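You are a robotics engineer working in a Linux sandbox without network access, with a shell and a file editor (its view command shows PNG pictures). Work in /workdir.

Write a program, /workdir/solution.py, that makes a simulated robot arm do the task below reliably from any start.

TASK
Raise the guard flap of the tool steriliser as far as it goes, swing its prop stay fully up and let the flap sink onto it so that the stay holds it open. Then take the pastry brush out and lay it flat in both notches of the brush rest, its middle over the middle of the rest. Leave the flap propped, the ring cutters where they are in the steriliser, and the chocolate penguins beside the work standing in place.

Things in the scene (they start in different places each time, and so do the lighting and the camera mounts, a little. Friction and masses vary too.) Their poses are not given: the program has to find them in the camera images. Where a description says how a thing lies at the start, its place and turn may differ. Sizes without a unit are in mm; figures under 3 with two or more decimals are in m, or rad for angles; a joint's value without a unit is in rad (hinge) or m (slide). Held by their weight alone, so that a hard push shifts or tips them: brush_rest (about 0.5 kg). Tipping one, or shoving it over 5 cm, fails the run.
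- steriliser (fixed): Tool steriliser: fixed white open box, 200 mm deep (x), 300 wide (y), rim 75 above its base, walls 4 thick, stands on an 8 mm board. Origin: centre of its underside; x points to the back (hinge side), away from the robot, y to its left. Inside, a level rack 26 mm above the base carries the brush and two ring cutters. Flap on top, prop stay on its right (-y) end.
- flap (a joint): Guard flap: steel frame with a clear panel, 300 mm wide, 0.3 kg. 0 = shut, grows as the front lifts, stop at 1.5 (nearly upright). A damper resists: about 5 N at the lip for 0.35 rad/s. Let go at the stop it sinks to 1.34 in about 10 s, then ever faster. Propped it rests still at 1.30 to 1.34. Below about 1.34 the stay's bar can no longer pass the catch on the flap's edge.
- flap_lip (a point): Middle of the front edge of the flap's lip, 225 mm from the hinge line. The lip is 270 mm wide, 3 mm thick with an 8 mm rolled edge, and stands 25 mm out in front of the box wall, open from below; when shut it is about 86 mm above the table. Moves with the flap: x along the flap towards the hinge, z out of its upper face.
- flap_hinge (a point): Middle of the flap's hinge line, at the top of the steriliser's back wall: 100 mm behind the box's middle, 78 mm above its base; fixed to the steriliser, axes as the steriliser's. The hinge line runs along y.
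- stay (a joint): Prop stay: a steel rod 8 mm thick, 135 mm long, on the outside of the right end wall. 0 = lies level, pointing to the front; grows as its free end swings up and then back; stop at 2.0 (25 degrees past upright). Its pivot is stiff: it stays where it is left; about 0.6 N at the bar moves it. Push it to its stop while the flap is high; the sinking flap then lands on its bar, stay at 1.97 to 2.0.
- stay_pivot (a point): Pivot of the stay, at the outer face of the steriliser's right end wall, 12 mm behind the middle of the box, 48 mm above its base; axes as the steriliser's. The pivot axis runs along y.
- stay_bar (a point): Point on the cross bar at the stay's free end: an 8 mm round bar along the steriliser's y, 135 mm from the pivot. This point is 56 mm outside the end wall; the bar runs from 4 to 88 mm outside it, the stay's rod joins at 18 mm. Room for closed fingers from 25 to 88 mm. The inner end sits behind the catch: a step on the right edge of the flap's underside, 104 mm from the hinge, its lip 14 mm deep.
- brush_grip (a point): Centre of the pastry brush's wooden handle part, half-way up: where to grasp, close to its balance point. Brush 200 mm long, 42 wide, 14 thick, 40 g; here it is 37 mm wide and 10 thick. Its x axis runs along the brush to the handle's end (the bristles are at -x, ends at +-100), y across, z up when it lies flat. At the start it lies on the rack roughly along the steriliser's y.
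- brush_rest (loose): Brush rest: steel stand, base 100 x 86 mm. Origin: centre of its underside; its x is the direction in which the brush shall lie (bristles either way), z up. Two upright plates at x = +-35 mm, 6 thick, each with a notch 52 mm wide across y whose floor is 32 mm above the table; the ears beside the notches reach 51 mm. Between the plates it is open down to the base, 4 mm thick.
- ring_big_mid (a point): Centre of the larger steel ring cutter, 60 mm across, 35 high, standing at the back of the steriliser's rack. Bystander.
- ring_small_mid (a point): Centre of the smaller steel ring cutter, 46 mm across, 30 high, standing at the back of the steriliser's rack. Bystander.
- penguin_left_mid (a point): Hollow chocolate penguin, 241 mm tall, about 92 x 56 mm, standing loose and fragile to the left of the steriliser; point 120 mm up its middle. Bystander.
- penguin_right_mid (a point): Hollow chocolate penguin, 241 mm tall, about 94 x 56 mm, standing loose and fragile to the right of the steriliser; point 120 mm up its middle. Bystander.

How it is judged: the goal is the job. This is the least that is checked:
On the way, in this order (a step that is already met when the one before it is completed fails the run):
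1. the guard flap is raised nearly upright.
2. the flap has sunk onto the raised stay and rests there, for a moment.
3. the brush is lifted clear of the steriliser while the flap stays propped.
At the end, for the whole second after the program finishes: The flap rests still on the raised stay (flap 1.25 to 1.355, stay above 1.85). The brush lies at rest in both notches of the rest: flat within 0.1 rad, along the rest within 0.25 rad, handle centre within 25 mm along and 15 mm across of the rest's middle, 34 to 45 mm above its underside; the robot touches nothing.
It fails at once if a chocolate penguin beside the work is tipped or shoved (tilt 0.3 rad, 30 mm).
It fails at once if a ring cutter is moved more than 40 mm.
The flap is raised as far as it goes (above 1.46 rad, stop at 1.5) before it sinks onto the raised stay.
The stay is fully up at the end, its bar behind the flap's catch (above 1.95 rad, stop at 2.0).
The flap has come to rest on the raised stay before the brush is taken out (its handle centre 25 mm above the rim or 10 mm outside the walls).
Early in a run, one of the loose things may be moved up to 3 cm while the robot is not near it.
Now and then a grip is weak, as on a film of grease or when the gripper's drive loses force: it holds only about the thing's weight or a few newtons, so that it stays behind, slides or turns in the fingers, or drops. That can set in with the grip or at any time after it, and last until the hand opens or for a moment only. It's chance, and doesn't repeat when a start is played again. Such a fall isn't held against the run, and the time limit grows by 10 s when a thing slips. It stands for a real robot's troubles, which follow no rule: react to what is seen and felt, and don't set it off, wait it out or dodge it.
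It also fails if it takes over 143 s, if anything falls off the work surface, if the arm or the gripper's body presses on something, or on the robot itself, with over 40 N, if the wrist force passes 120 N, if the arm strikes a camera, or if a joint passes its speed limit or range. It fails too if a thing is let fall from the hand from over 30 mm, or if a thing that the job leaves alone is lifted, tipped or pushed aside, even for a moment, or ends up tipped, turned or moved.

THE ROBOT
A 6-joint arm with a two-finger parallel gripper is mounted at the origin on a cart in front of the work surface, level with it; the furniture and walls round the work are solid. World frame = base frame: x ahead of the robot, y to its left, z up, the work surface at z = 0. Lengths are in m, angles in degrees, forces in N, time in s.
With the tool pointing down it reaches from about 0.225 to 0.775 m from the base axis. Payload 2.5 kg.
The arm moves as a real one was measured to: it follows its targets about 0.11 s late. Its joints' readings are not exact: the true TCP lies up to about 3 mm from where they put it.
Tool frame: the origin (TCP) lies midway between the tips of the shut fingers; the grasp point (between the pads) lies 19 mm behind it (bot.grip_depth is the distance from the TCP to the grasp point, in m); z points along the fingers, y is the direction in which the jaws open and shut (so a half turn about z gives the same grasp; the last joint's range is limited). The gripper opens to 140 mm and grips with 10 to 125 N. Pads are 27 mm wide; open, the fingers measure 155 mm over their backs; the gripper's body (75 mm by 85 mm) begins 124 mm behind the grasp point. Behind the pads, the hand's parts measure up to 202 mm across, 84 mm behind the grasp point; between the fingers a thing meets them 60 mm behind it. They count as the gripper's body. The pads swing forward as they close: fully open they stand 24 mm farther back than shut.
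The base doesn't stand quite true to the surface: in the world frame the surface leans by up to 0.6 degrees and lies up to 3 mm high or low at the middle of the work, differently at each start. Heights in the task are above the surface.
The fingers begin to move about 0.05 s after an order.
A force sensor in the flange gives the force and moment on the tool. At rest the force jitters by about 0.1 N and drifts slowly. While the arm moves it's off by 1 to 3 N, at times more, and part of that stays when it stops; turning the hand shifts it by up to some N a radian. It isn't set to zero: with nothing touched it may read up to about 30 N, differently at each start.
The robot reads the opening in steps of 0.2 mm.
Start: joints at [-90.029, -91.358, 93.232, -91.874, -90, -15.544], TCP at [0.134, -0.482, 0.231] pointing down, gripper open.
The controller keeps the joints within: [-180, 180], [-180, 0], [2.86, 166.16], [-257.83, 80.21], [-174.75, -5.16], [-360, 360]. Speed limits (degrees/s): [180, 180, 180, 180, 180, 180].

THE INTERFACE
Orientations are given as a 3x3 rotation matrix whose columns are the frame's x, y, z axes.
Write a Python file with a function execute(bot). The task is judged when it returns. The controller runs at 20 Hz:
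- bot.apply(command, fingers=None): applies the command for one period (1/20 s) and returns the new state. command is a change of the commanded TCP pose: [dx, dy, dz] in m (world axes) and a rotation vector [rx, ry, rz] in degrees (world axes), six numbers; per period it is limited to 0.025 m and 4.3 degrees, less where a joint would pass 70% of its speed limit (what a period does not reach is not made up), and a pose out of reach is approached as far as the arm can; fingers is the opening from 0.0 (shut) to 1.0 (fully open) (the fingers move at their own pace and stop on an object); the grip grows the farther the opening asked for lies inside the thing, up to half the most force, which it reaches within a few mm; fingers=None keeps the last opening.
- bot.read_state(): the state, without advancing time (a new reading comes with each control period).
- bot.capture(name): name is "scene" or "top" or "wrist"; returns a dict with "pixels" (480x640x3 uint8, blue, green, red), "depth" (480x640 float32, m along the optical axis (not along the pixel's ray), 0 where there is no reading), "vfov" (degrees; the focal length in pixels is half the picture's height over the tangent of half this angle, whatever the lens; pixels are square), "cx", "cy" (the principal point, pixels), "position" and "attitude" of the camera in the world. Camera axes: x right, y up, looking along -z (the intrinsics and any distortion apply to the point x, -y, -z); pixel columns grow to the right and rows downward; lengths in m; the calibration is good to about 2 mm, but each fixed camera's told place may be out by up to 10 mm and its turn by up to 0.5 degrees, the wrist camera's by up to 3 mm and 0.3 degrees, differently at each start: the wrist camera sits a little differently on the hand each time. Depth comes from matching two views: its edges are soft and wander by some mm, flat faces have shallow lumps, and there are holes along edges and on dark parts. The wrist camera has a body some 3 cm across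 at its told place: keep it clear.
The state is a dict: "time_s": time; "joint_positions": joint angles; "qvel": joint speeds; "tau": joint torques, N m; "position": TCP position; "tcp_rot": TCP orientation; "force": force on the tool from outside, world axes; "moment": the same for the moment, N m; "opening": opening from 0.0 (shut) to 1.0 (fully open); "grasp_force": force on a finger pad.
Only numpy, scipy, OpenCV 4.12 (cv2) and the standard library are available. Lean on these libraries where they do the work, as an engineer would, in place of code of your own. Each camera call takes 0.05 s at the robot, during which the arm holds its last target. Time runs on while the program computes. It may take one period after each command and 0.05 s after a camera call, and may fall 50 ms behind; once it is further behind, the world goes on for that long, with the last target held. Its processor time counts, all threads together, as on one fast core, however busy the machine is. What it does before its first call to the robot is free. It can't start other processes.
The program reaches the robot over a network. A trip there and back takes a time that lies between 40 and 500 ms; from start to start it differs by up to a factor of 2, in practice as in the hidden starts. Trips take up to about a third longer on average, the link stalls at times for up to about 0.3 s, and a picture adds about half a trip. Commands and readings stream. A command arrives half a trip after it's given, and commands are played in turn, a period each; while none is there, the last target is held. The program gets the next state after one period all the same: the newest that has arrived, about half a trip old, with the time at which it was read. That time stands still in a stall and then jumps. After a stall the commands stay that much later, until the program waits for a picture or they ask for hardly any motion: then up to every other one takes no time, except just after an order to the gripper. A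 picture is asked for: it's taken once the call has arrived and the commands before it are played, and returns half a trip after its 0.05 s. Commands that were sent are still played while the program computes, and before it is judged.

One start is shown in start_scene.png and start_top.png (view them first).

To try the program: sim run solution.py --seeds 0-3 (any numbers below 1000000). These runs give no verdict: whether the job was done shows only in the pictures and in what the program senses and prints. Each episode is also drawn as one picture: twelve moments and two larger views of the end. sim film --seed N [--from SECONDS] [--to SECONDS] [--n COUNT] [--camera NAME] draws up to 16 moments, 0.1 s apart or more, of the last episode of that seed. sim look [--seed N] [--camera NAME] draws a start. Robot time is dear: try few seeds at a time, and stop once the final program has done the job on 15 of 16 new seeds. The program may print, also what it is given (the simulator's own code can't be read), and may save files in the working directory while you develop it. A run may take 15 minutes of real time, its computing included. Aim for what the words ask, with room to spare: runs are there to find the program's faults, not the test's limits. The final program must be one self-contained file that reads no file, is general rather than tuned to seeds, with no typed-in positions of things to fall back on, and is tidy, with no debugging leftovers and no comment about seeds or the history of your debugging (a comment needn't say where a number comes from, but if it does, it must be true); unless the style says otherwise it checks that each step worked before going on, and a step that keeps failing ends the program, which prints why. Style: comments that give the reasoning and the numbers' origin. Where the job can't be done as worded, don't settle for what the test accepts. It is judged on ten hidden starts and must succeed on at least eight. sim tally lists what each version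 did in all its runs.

View /workdir/start_scene.png

View /workdir/start_top.png

```bash
cd /workdir; ls -la; sim --help; sim run --help; sim look --help; sim film --help; nproc; python3 -c "import matplotlib; print(1)"
```

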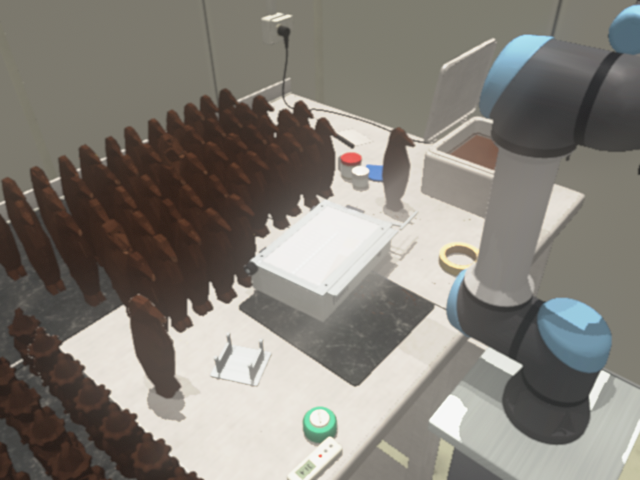

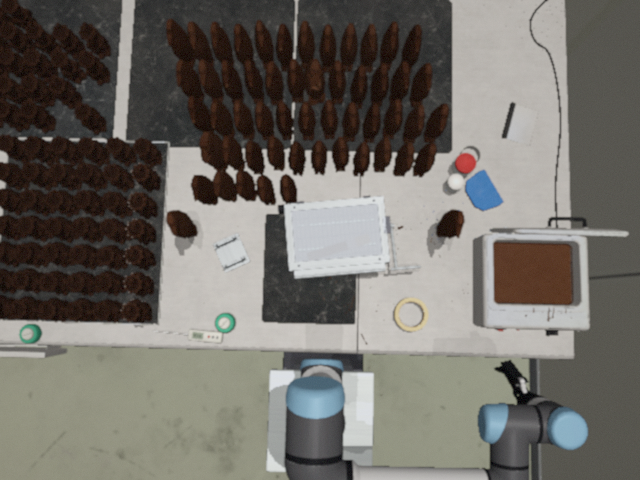

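```text
total 796
drwxr-xr-x  3 agent agent   4096 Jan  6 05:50 .
drwxr-xr-x 23 root  root    4096 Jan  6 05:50 ..
drwxr-xr-x  2 agent agent   4096 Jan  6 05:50 pics
-rw-r--r--  1 agent agent 342538 Jan  1  1970 start_scene.png
-rw-r--r--  1 agent agent 457378 Jan  1  1970 start_top.png
usage: sim [-h] {run,look,film,tally} ...

positional arguments:
  {run,look,film,tally}

options:
  -h, --help            show this help message and exit
usage: sim run [-h] [--seeds SEEDS] [--film] program

positional arguments:
  program

options:
  -h, --help     show this help message and exit
  --seeds SEEDS
  --film
usage: sim look [-h] [--seed SEED] [--camera CAMERA]

options:
  -h, --help       show this help message and exit
  --seed SEED
  --camera CAMERA
usage: sim film [-h] [--seed SEED] [--from START] [--to STOP] [--n N]
                [--camera CAMERA]

options:
  -h, --help       show this help message and exit
  --seed SEED
  --from START
  --to STOP
  --n N
  --camera CAMERA
4
Traceback (most recent call last):
  File "<string>", line 1, in <module>
    import matplotlib; print(1)
    ^^^^^^^^^^^^^^^^^
ModuleNotFoundError: No module named 'matplotlib'
```

```bash
cd /workdir; for s in 1 2 3 4 5 6; do sim look --seed $s --camera top; done; sim look --seed 1 --camera wrist; sim look --seed 1; ls pics; sim tally; python3 -c "import numpy,scipy,cv2,sys;print(numpy.__version__,scipy.__version__,cv2.__version__,sys.version)"
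```

```text
picture: /workdir/pics/look_1.png
picture: /workdir/pics/look_2.png
picture: /workdir/pics/look_3.png
picture: /workdir/pics/look_4.png
picture: /workdir/pics/look_5.png
picture: /workdir/pics/look_6.png
picture: /workdir/pics/look_7.png
picture: /workdir/pics/look_8.png
look_1.png
look_2.png
look_3.png
look_4.png
look_5.png
look_6.png
look_7.png
look_8.png
no runs yet
2.3.5 1.16.1 4.12.0 3.13.15 (main, Aug  5 2026, 12:25:43) [GCC 15.3.0]
```

```bash
cd /workdir; python3 -c "
import cv2,numpy as np
I=[cv2.imread(f'pics/look_{i}.png') for i in range(1,9)]
print([i.shape for i in I])
cv2.imwrite('m.png',np.vstack([np.hstack(I[0:3]),np.hstack(I[3:6]),np.hstack([I[6],I[7],I[7]*0])]))"
```

View /workdir/m.png

```text
[(480, 640, 3), (480, 640, 3), (480, 640, 3), (480, 640, 3), (480, 640, 3), (480, 640, 3), (480, 640, 3), (480, 640, 3)]
```

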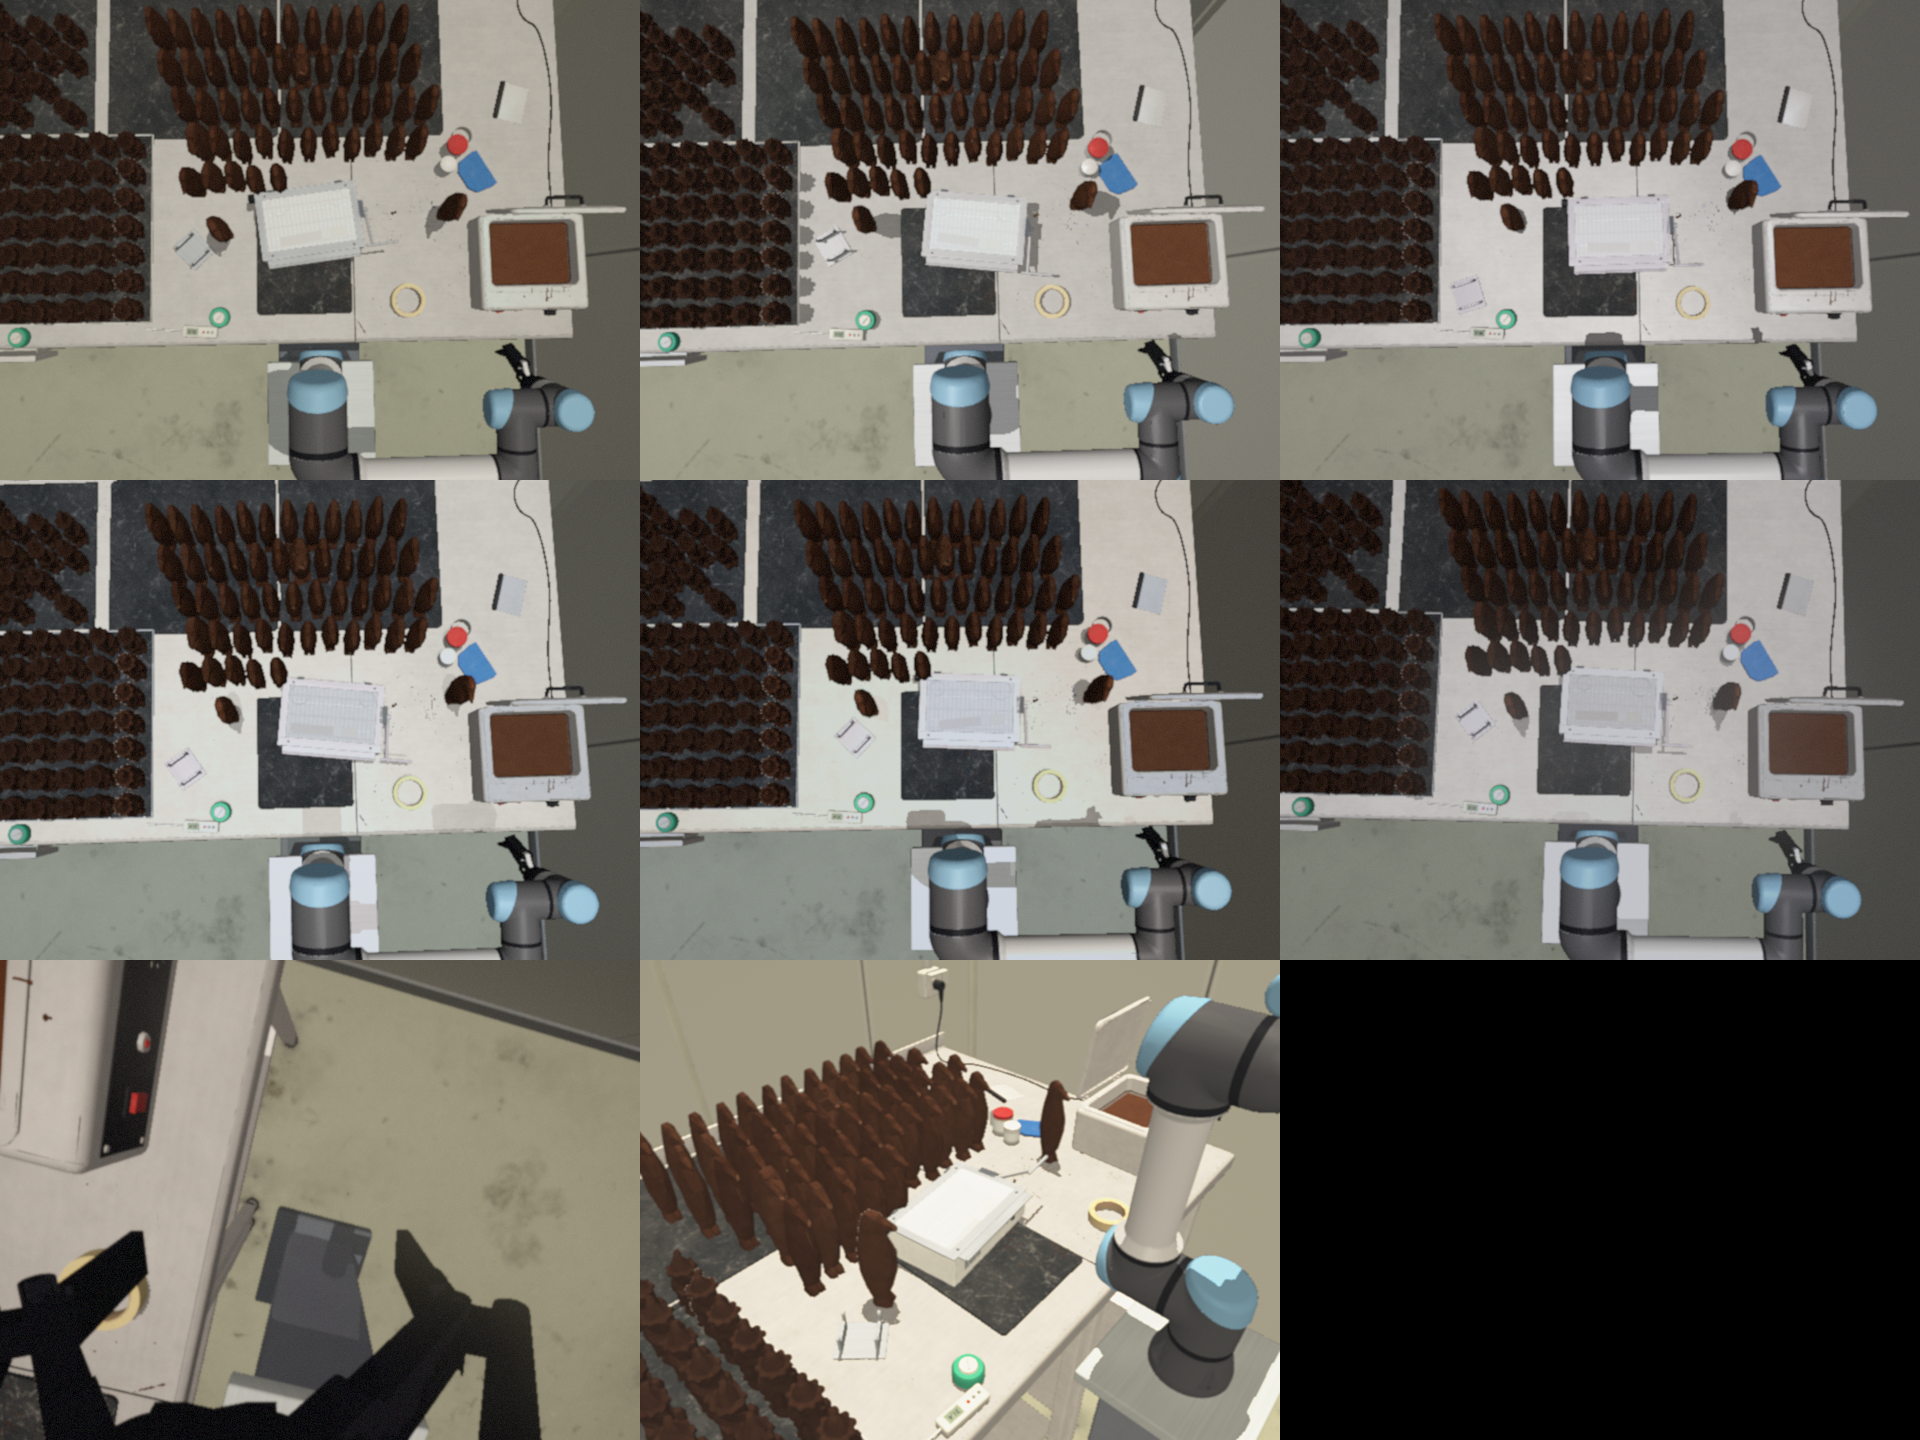

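```bash
cd /workdir; mkdir -p d; cat > p0.py <<'E'
import numpy as np,pickle
np.set_printoptions(precision=4,suppress=True)
def execute(bot):
    s=bot.read_state(); print(s)
    D={'s':s}
    for n in ('scene','top','wrist'):
        c=bot.capture(n); D[n]=c
        print(n,{k:v for k,v in c.items() if k not in('pixels','depth')}, bot.read_state()['time_s'])
    R=np.array(s['tcp_rot']);print(R.T@(np.array(c['position'])-s['position']),R.T@np.array(c['attitude']))
    print(bot.grip_depth,[a for a in dir(bot) if a[0]!='_'])
    pickle.dump(D,open('d/p0.pk','wb'))
E
sim run p0.py --seeds 1
```

```text
seed 1: ran (2.83 s)
  peaks (forces smoothed over 0.04 s; joint_speed as a share of its limit): {'wrist_N': 0.06, 'joint_speed': 0.0}
  printed:
    {'time_s': 0.0, 'joint_positions': array([-90.0291, -91.3581,  93.2317, -91.8738, -90.0002, -15.5441]), 'qvel': array([ 0.0046,  0.0219, -0.0278, -0.0272,  0.059 ,  0.0297]), 'tau': array([  0.2426, -22.5664, -23.674 ,  -2.6703,   0.0561,   0.037 ]), 'position': array([ 0.1338, -0.4818,  0.2312]), 'tcp_rot': array([[ 0.2675, -0.9636, -0.    ],
           [-0.9636, -0.2675, -0.    ],
           [ 0.    ,  0.    , -1.    ]]), 'force': array([ 1.2363, -9.2193, -4.0086]), 'moment': array([ 0.0255, -0.0041,  0.0271]), 'grasp_force': 0.0, 'opening': 0.9995571428571428}
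    scene {'vfov': 47.344441105601796, 'cx': 323.1873819424337, 'cy': 243.60074194777397, 'position': array([-0.0909,  0.7415,  0.8775]), 'attitude': array([[-0.741 ,  0.4231, -0.5214],
           [-0.6715, -0.4664,  0.5758],
           [ 0.0004,  0.7768,  0.6297]])} 0.35
    top {'vfov': 47.10916360762168, 'cx': 319.0090263872241, 'cy': 237.17957111512592, 'position': array([0.3838, 0.0144, 1.6862]), 'attitude': array([[-0.0191,  0.9966, -0.0798],
           [-0.9998, -0.0189,  0.0027],
           [ 0.0012,  0.0799,  0.9968]])} 0.7667
    wrist {'vfov': 64.52418804033971, 'cx': 315.63470295713216, 'cy': 233.81538921449476, 'position': array([ 0.1324, -0.5682,  0.4545]), 'attitude': array([[-0.9637,  0.2585,  0.0664],
           [-0.2669, -0.9332, -0.2405],
           [-0.0002, -0.2495,  0.9684]])} 1.3667
    [ 0.0829  0.0244 -0.2233] [[-0.0006  0.9684  0.2495]
     [ 1.      0.0005  0.0003]
     [ 0.0002  0.2495 -0.9684]]
    0.0188 ['PlanningError', 'apply', 'capture', 'grip_depth', 'read_state']
1 run
```

```bash
cd /workdir; cat > u.py <<'E'
import numpy as np,pickle,cv2
np.set_printoptions(precision=4,suppress=True,linewidth=150)
def cloud(c):
    d=c['depth'];f=240/np.tan(np.radians(c['vfov'])/2)
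    v,u=np.mgrid[:480,:640]
    P=np.stack([(u-c['cx'])/f*d,-(v-c['cy'])/f*d,-d],-1)@np.array(c['attitude']).T+c['position']
    P[d<=0]=np.nan
    return P
def hm(c,lo=-0.01,hi=0.12):
    z=cloud(c)[...,2]
    im=cv2.applyColorMap(np.nan_to_num(np.clip((z-lo)/(hi-lo),0,1)*255).astype(np.uint8),cv2.COLORMAP_TURBO)
    im[np.isnan(z)]=0
    return im
E
python3 -c "
from u import *
D=pickle.load(open('d/p0.pk','rb'))
r=[]
c=D['top'];r.append(np.hstack([cv2.resize(i[140:360,140:480],None,fx=2.8,fy=2.8,interpolation=0) for i in (c['pixels'],hm(c))]))
c=D['scene'];r.append(np.hstack([cv2.resize(i[170:420,120:460],None,fx=2.8,fy=2.8,interpolation=0) for i in (c['pixels'],hm(c))]))
cv2.imwrite('m.png',np.vstack(r))
for n in ('top','scene'):
  P=cloud(D[n]);print(n,np.nanmax(P[...,2]))
P=cloud(D['top'])
for p in [(225,310),(250,195),(228,218),(206,453),(210,560),(300,530),(300,300),(300,180),(260,420)]: print(p,P[p])
"
```

View /workdir/m.png

```text
top 0.6505564530184527
scene 0.6396837170003786
(225, 310) [0.5484 0.0357 0.0837]
(250, 195) [0.4863 0.3894 0.0061]
(228, 218) [0.5309 0.2798 0.2215]
(206, 453) [ 0.5834 -0.3601  0.1827]
(210, 560) [ 0.5434 -0.5689  0.3744]
(300, 530) [ 0.3207 -0.5738  0.1449]
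(300, 300) [0.3282 0.0713 0.0011]
(300, 180) [0.3353 0.4356 0.0039]
(260, 420) [ 0.4432 -0.2997 -0.0086]
```

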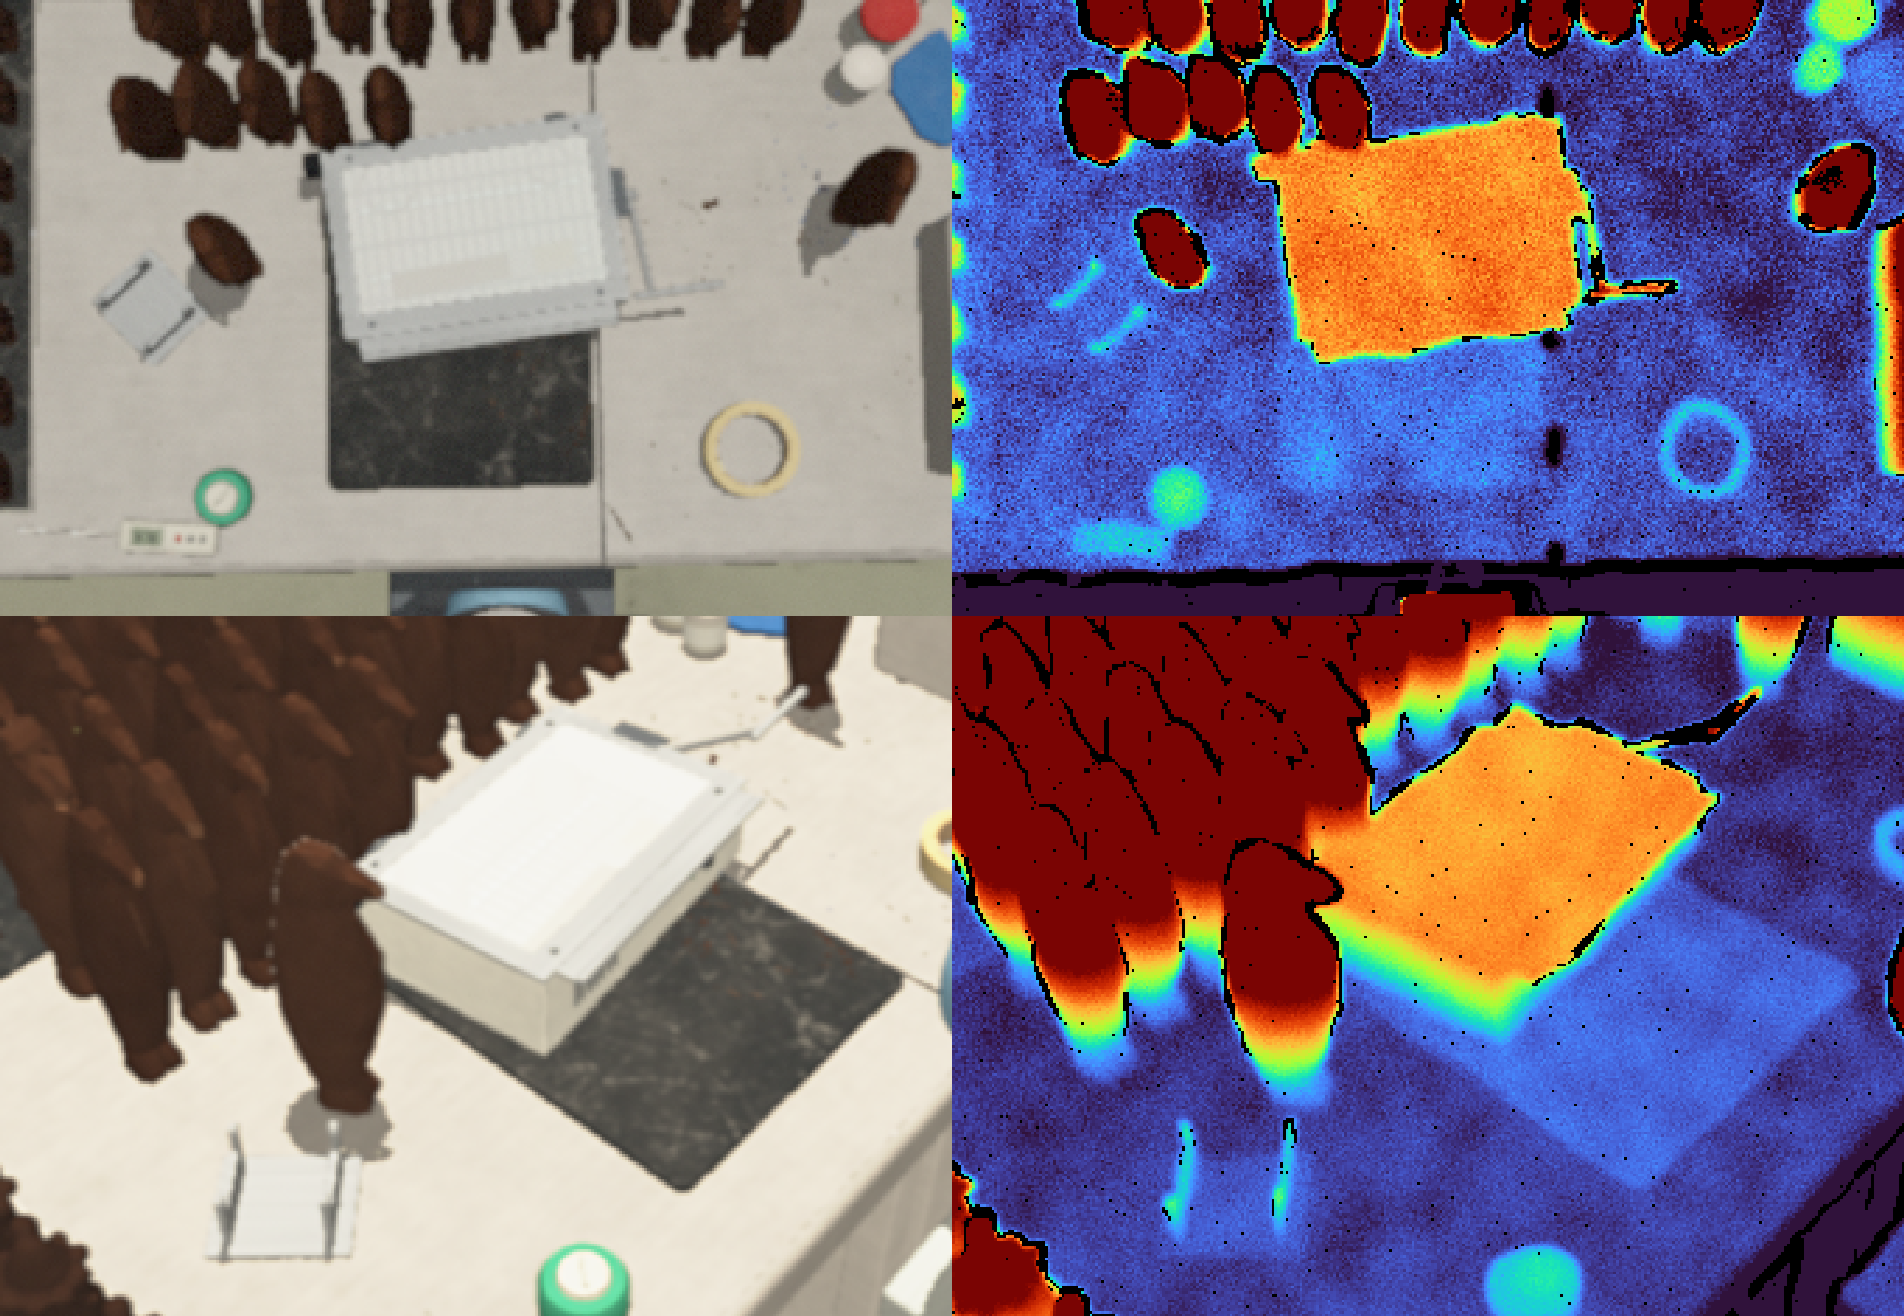

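```bash
cd /workdir; cat > p1.py <<'E'
import numpy as np,pickle,time
from scipy.spatial.transform import Rotation as Rot
np.set_printoptions(precision=4,suppress=True)
def ori(yaw,tilt=0):
    return (Rot.from_euler('z',yaw,degrees=True)*Rot.from_euler('y',-tilt,degrees=True)).as_matrix()@np.diag([1,-1,-1.])
class A:
    def __init__(s,b):
        s.b=b;s.s=b.read_state();s.p=np.array(s.s['position']);s.R=np.array(s.s['tcp_rot']);s.log=[]
    def step(s,p,R,f=None):
        s.s=s.b.apply(np.r_[p-s.p,Rot.from_matrix(R@s.R.T).as_rotvec(degrees=True)],f);s.p=p;s.R=R
        s.log.append((p,R,s.s))
    def go(s,p,R,f=None,v=.25,w=50):
        p=np.array(p);p0,R0=s.p,s.R;r=Rot.from_matrix(R@R0.T).as_rotvec()
        n=int(max(np.linalg.norm(p-p0)/v,np.degrees(np.linalg.norm(r))/w,.3)*20*1.57)
        for i in range(1,n+1):
            u=.5-.5*np.cos(np.pi*i/n);s.step(p0+u*(p-p0),Rot.from_rotvec(u*r).as_matrix()@R0,f)
    def hold(s,t):
        for i in range(int(t*20)):s.step(s.p,s.R)
def execute(bot):
    a=A(bot);D={}
    for n in('top','scene'):D[n]=bot.capture(n)
    def shot(k):
        a.hold(.4);D[k]=bot.capture('wrist');a.hold(.3);D[k]['s']=a.s
        print(k,a.s['time_s'],a.s['position']-a.p,a.s['joint_positions'],a.s['force'])
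    a.go([.16,-.45,.33],a.R,0.)
    a.go([.36,-.15,.33],ori(0,0))
    a.go([.37,-.02,.22],ori(0,15));shot('w1')
    a.go([.37,-.15,.17],ori(0,25));shot('w2')
    a.go([.36,.0,.30],ori(0,15))
    a.go([.36,.30,.29],ori(0,15));shot('w3')
    a.go([.36,.30,.29],ori(90,0),.45);shot('w4')
    D['log']=a.log
    pickle.dump(D,open('d/p1_%d.pk'%(abs(D['top']['position'][0])*1e5),'wb'))
E
sim run p1.py --seeds 1-2; ls d
```

```text
seed 1: ran (18.04 s)
  peaks (forces smoothed over 0.04 s; joint_speed as a share of its limit): {'wrist_N': 1.64, 'joint_speed': 0.31}
  printed:
    w1 5.9917 [ 0. -0. -0.] [ -32.473  -124.6025  122.0765 -100.2117  -82.0123  -31.5798] [ 1.5415 -0.9453 -2.1626]
    w2 8.0833 [ 0.  0. -0.] [ -63.4649 -126.5215  132.862  -108.1075  -67.7841  -61.1472] [ 0.6037 -1.0208 -1.2604]
    w3 12.3917 [ 0. -0. -0.] [  28.5498 -104.5983  100.9481  -99.5943  -97.1053   27.7241] [ 2.4374 -1.5955 -3.224 ]
    w4 16.4167 [ 0.  0. -0.] [ 23.1904 -95.4043  88.4072 -83.003  -89.9995 -66.8112] [-5.6922  2.867  -4.6564]
seed 2: ran (19.18 s)
  peaks (forces smoothed over 0.04 s; joint_speed as a share of its limit): {'wrist_N': 2.35, 'joint_speed': 0.32}
  printed:
    w1 6.4833 [-0. -0.  0.] [ -32.4757 -124.6046  122.0765 -100.2096  -82.0116  -31.5819] [ -1.3772  -0.9926 -12.2753]
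    w2 8.7917 [-0. -0. -0.] [ -63.4677 -126.5221  132.862  -108.1061  -67.7834  -61.1486] [ -1.2719  -0.6011 -12.2384]
    w3 13.2083 [-0.  0.  0.] [  28.5505 -104.5996  100.9487  -99.5943  -97.1053   27.7247] [ -1.1586  -1.108  -13.1935]
    w4 17.4583 [-0. -0.  0.] [ 23.189  -95.4064  88.4072 -83.0016 -89.9995 -66.8105] [ -4.4741  -0.9807 -13.5767]
seed 1 drawn, picture: /workdir/pics/film_3_1.png
seed 2 drawn, picture: /workdir/pics/film_3_2.png
2 run
p0.pk
p1_35663.pk
p1_38383.pk
```

```bash
cd /workdir; python3 -c "
from u import *
D=pickle.load(open('d/p1_38383.pk','rb'))
r=[np.hstack([D[k]['pixels'],hm(D[k])]) for k in ('w1','w2','w3','w4')]
cv2.imwrite('m.png',np.hstack([np.vstack(r[:2]),np.vstack(r[2:])]))
"
```

View /workdir/m.png

View /workdir/pics/film_3_1.png

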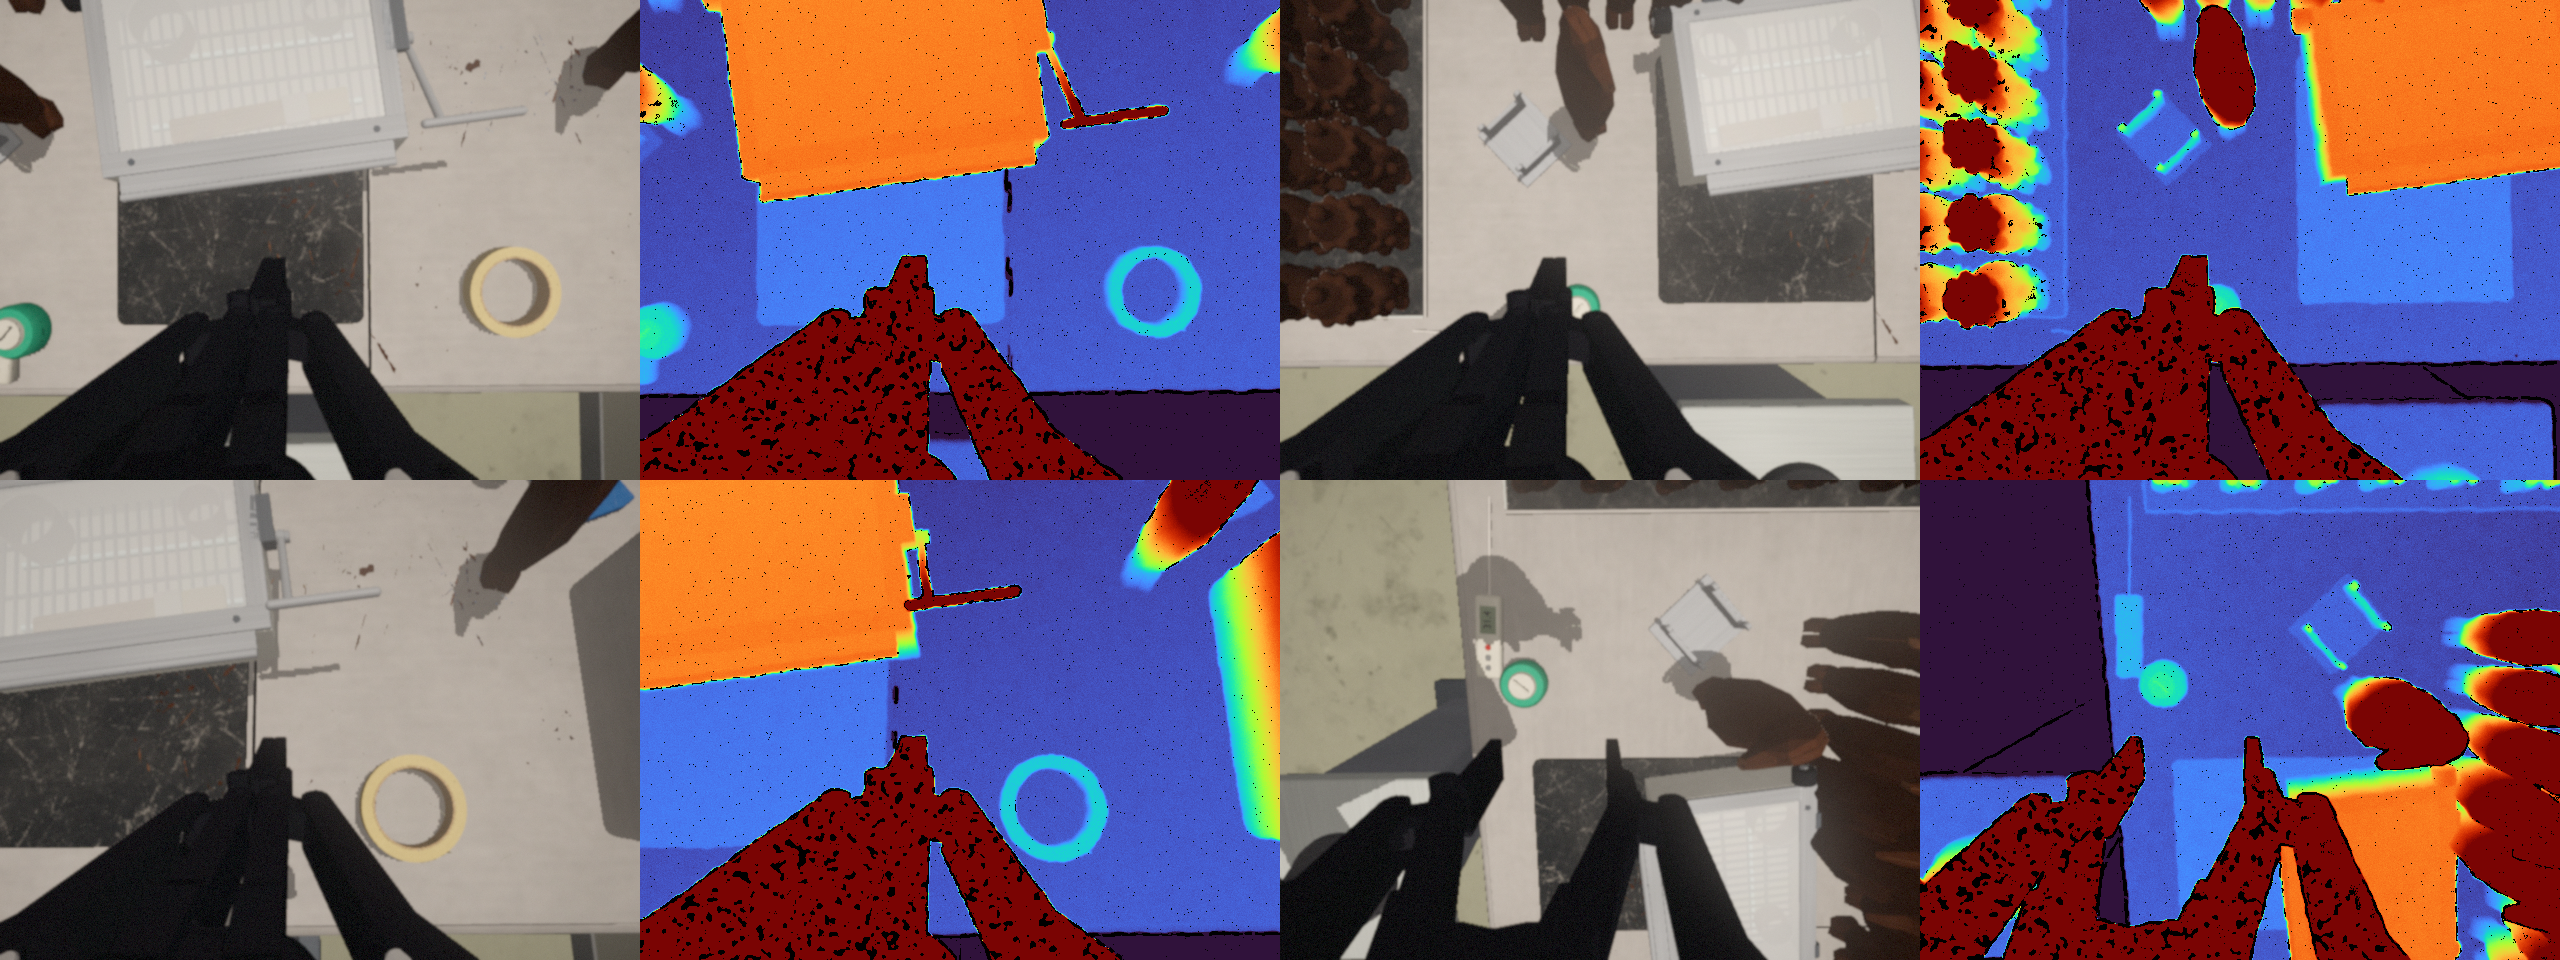

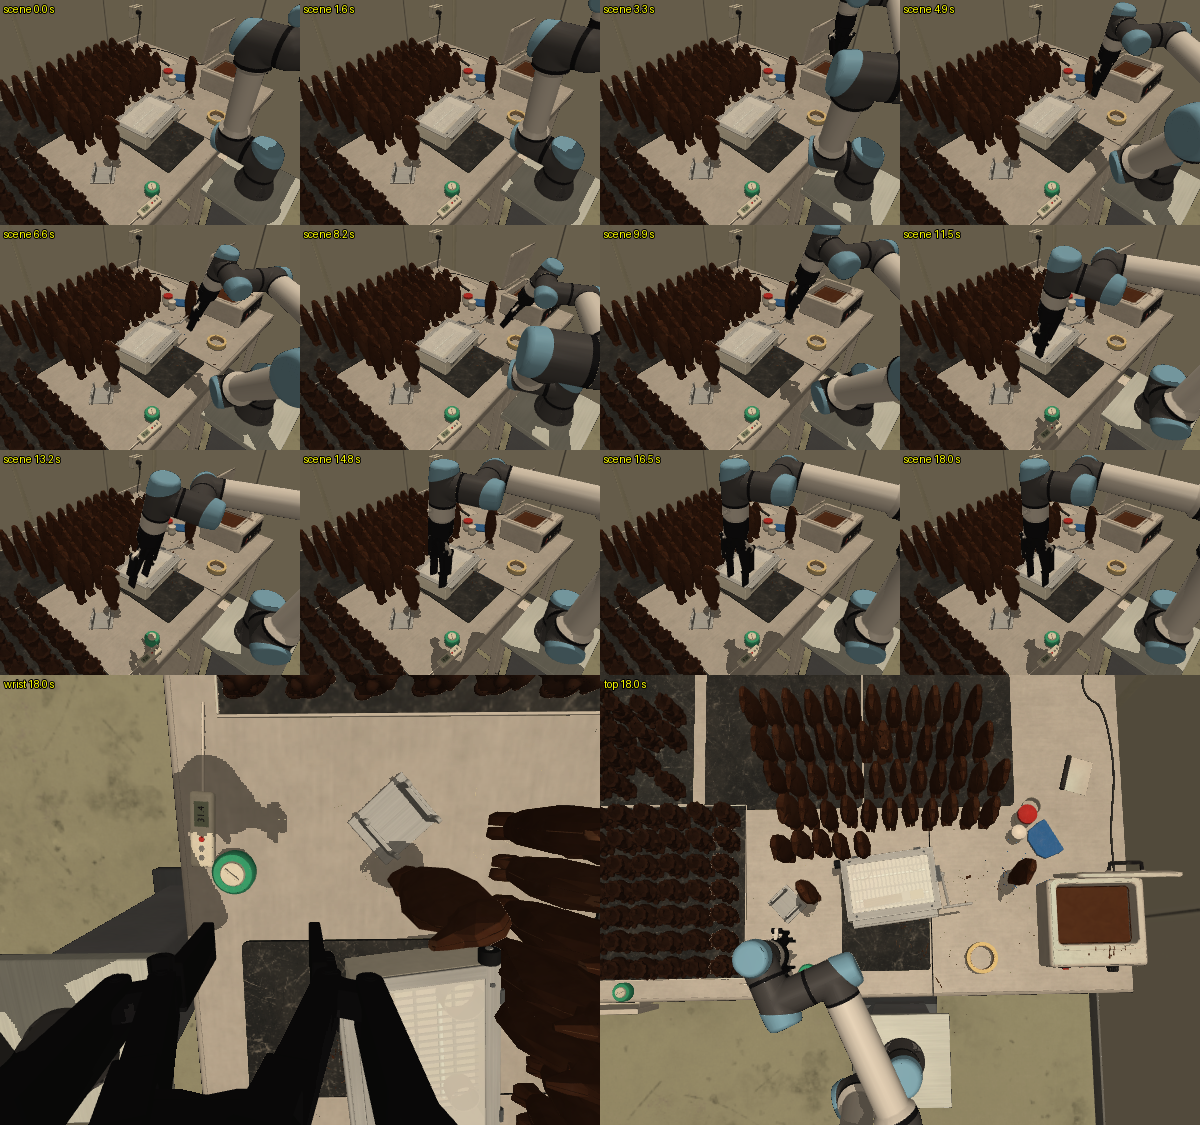

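```bash
cd /workdir; cat >> u.py <<'E'
from scipy.spatial.transform import Rotation as Rot
def plot(pts,ax,rng,sc,col=None,grid=.01):
    (a0,a1),(b0,b1)=rng
    im=np.full((int((b1-b0)*sc),int((a1-a0)*sc),3),255,np.uint8)
    for g in np.arange(np.ceil(a0/grid),a1/grid): cv2.line(im,(int((g*grid-a0)*sc),0),(int((g*grid-a0)*sc),9999),(0,0,255) if g==0 else (150,)*3 if g%5==0 else (225,)*3)
    for g in np.arange(np.ceil(b0/grid),b1/grid): cv2.line(im,(0,int((b1-g*grid)*sc)),(9999,int((b1-g*grid)*sc)),(0,0,255) if g==0 else(150,)*3 if g%5==0 else (225,)*3)
    u=((pts[:,ax[0]]-a0)*sc).astype(int);v=((b1-pts[:,ax[1]])*sc).astype(int)
    ok=(u>=0)&(v>=0)&(u<im.shape[1]-1)&(v<im.shape[0]-1)
    for du in(0,1):
      for dv in(0,1): im[v[ok]+dv,u[ok]+du]=0 if col is None else col[ok]
    return im
def zc(z,lo,hi): return cv2.applyColorMap((np.clip((z-lo)/(hi-lo),0,1)*255).astype(np.uint8)[:,None],cv2.COLORMAP_TURBO)[:,0]
def tile(ims,n):
    h=max(i.shape[0] for i in ims);w=max(i.shape[1] for i in ims)
    ims=[cv2.copyMakeBorder(i,0,h-i.shape[0]+3,0,w-i.shape[1]+3,0) for i in ims]
    while len(ims)%n: ims.append(ims[0]*0)
    return np.vstack([np.hstack(ims[i:i+n]) for i in range(0,len(ims),n)])
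def fk(q,tool=.245):
    d=[.1625,0,0,.1333,.0997,.0996];a=[0,-.425,-.3922,0,0,0];al=[np.pi/2,0,0,np.pi/2,-np.pi/2,0]
    T=np.diag([-1,-1,1,1.]);out=[]
    for i in range(6):
        c,s=np.cos(q[i]),np.sin(q[i]);ca,sa=np.cos(al[i]),np.sin(al[i])
        T=T@np.array([[c,-s*ca,s*sa,a[i]*c],[s,c*ca,-c*sa,a[i]*s],[0,sa,ca,d[i]],[0,0,0,1]]);out.append(T)
    return out
E
python3 -c "
from u import *
D=pickle.load(open('d/p1_38383.pk','rb'))
for k in ('w1','w2','w4'):
  s=D[k]['s'];T=fk(np.radians(s['joint_positions']))[-1];print(T[:3,:3].T@(s['position']-T[:3,3]),(T[:3,:3].T@s['tcp_rot']).ravel())
ims=[]
for k in ('w1','w4'):
  s=D[k]['s'];P=cloud(D[k]).reshape(-1,3);P=P[np.isfinite(P[:,0])];Q=(P-s['position'])@s['tcp_rot'];Q=Q[Q[:,2]<.02]
  ims+=[plot(Q,(1,2),((-.09,.09),(-.17,.01)),3500,zc(Q[:,0],0,.04)),plot(Q,(0,2),((-.02,.06),(-.17,.01)),3500)]
for k in('w1','w2'):
  P=cloud(D[k]).reshape(-1,3);P=P[np.isfinite(P[:,0])]
  Q=(P-[.55,.02,0])@Rot.from_euler('z',8.3,degrees=True).as_matrix()
  Q=Q[(Q[:,2]<.13)]
  ims+=[plot(Q,(0,1),((-.15,.12),(-.27,-.09)),3500,zc(Q[:,2],.075,.1))]
  Q=Q[abs(Q[:,1]+.05)<.03]
  ims+=[plot(Q,(0,2),((-.15,.0),(0,.12)),5000)]
cv2.imwrite('m.png',tile(ims,2))
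L=D['log']
for i in range(20,75,3): print(L[i][2]['time_s'],L[i][0],L[i][2]['position'],L[i][2]['force'])
"
```

View /workdir/m.png

```text
[-0.0005 -0.0006  0.2438] [ 0.  1.  0. -1.  0. -0. -0. -0.  1.]
[-0.0002 -0.0009  0.244 ] [ 0.  1.  0. -1.  0. -0. -0. -0.  1.]
[-0.0002 -0.0007  0.2438] [ 0.  1. -0. -1.  0.  0.  0.  0.  1.]
1.85 [ 0.1746 -0.4282  0.33  ] [ 0.1591 -0.4515  0.3266] [ 1.6779 -8.3171 -2.3866]
2.0083 [ 0.1869 -0.4096  0.33  ] [ 0.1613 -0.4481  0.3298] [ 1.6231 -9.3477 -4.1655]
2.1667 [ 0.2023 -0.3865  0.33  ] [ 0.1667 -0.44    0.3299] [ 1.3158 -8.7665 -5.0201]
2.2917 [ 0.2202 -0.3598  0.33  ] [ 0.174  -0.4291  0.3299] [ 2.2532 -8.1635 -3.7016]
2.425 [ 0.2397 -0.3305  0.33  ] [ 0.1845 -0.4134  0.33  ] [ 1.8919 -8.9733 -3.964 ]
2.6167 [ 0.26 -0.3   0.33] [ 0.204  -0.3843  0.33  ] [ 3.5429 -7.6057 -3.1618]
2.7417 [ 0.2803 -0.2695  0.33  ] [ 0.2189 -0.3621  0.33  ] [ 2.8275 -8.1028 -3.313 ]
2.8917 [ 0.2998 -0.2402  0.33  ] [ 0.2382 -0.3331  0.33  ] [ 2.6356 -6.0166 -3.7387]
3.0667 [ 0.3177 -0.2135  0.33  ] [ 0.2619 -0.2977  0.33  ] [ 2.9118 -5.4172 -4.0543]
3.2083 [ 0.3331 -0.1904  0.33  ] [ 0.281 -0.269  0.33 ] [ 5.348  -4.8544 -5.5173]
3.3083 [ 0.3454 -0.1718  0.33  ] [ 0.2941 -0.2494  0.3301] [ 3.5976 -2.9071 -4.4807]
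3.5167 [ 0.3542 -0.1587  0.33  ] [ 0.319 -0.212  0.33 ] [ 3.1907 -2.1848 -3.9407]
3.675 [ 0.3591 -0.1514  0.33  ] [ 0.3348 -0.1881  0.33  ] [ 3.4822 -1.9828 -4.9426]
3.8 [ 0.3601 -0.1493  0.3294] [ 0.3449 -0.1729  0.33  ] [ 4.5713 -0.9702 -4.2977]
3.9667 [ 0.3609 -0.1387  0.3204] [ 0.3544 -0.1584  0.33  ] [ 3.6787 -0.9217 -4.9562]
4.125 [ 0.3625 -0.1175  0.3025] [ 0.359  -0.1514  0.33  ] [ 3.7745 -1.1616 -4.5094]
4.2583 [ 0.3646 -0.0899  0.2791] [ 0.3601 -0.1485  0.3285] [ 3.9558 -2.289  -3.2546]
4.4167 [ 0.3668 -0.0613  0.2549] [ 0.3612 -0.1366  0.3185] [ 3.8677 -2.5284 -3.1073]
4.5667 [ 0.3687 -0.0374  0.2347] [ 0.3629 -0.115   0.3004] [ 4.3158 -1.4515 -3.0025]
```

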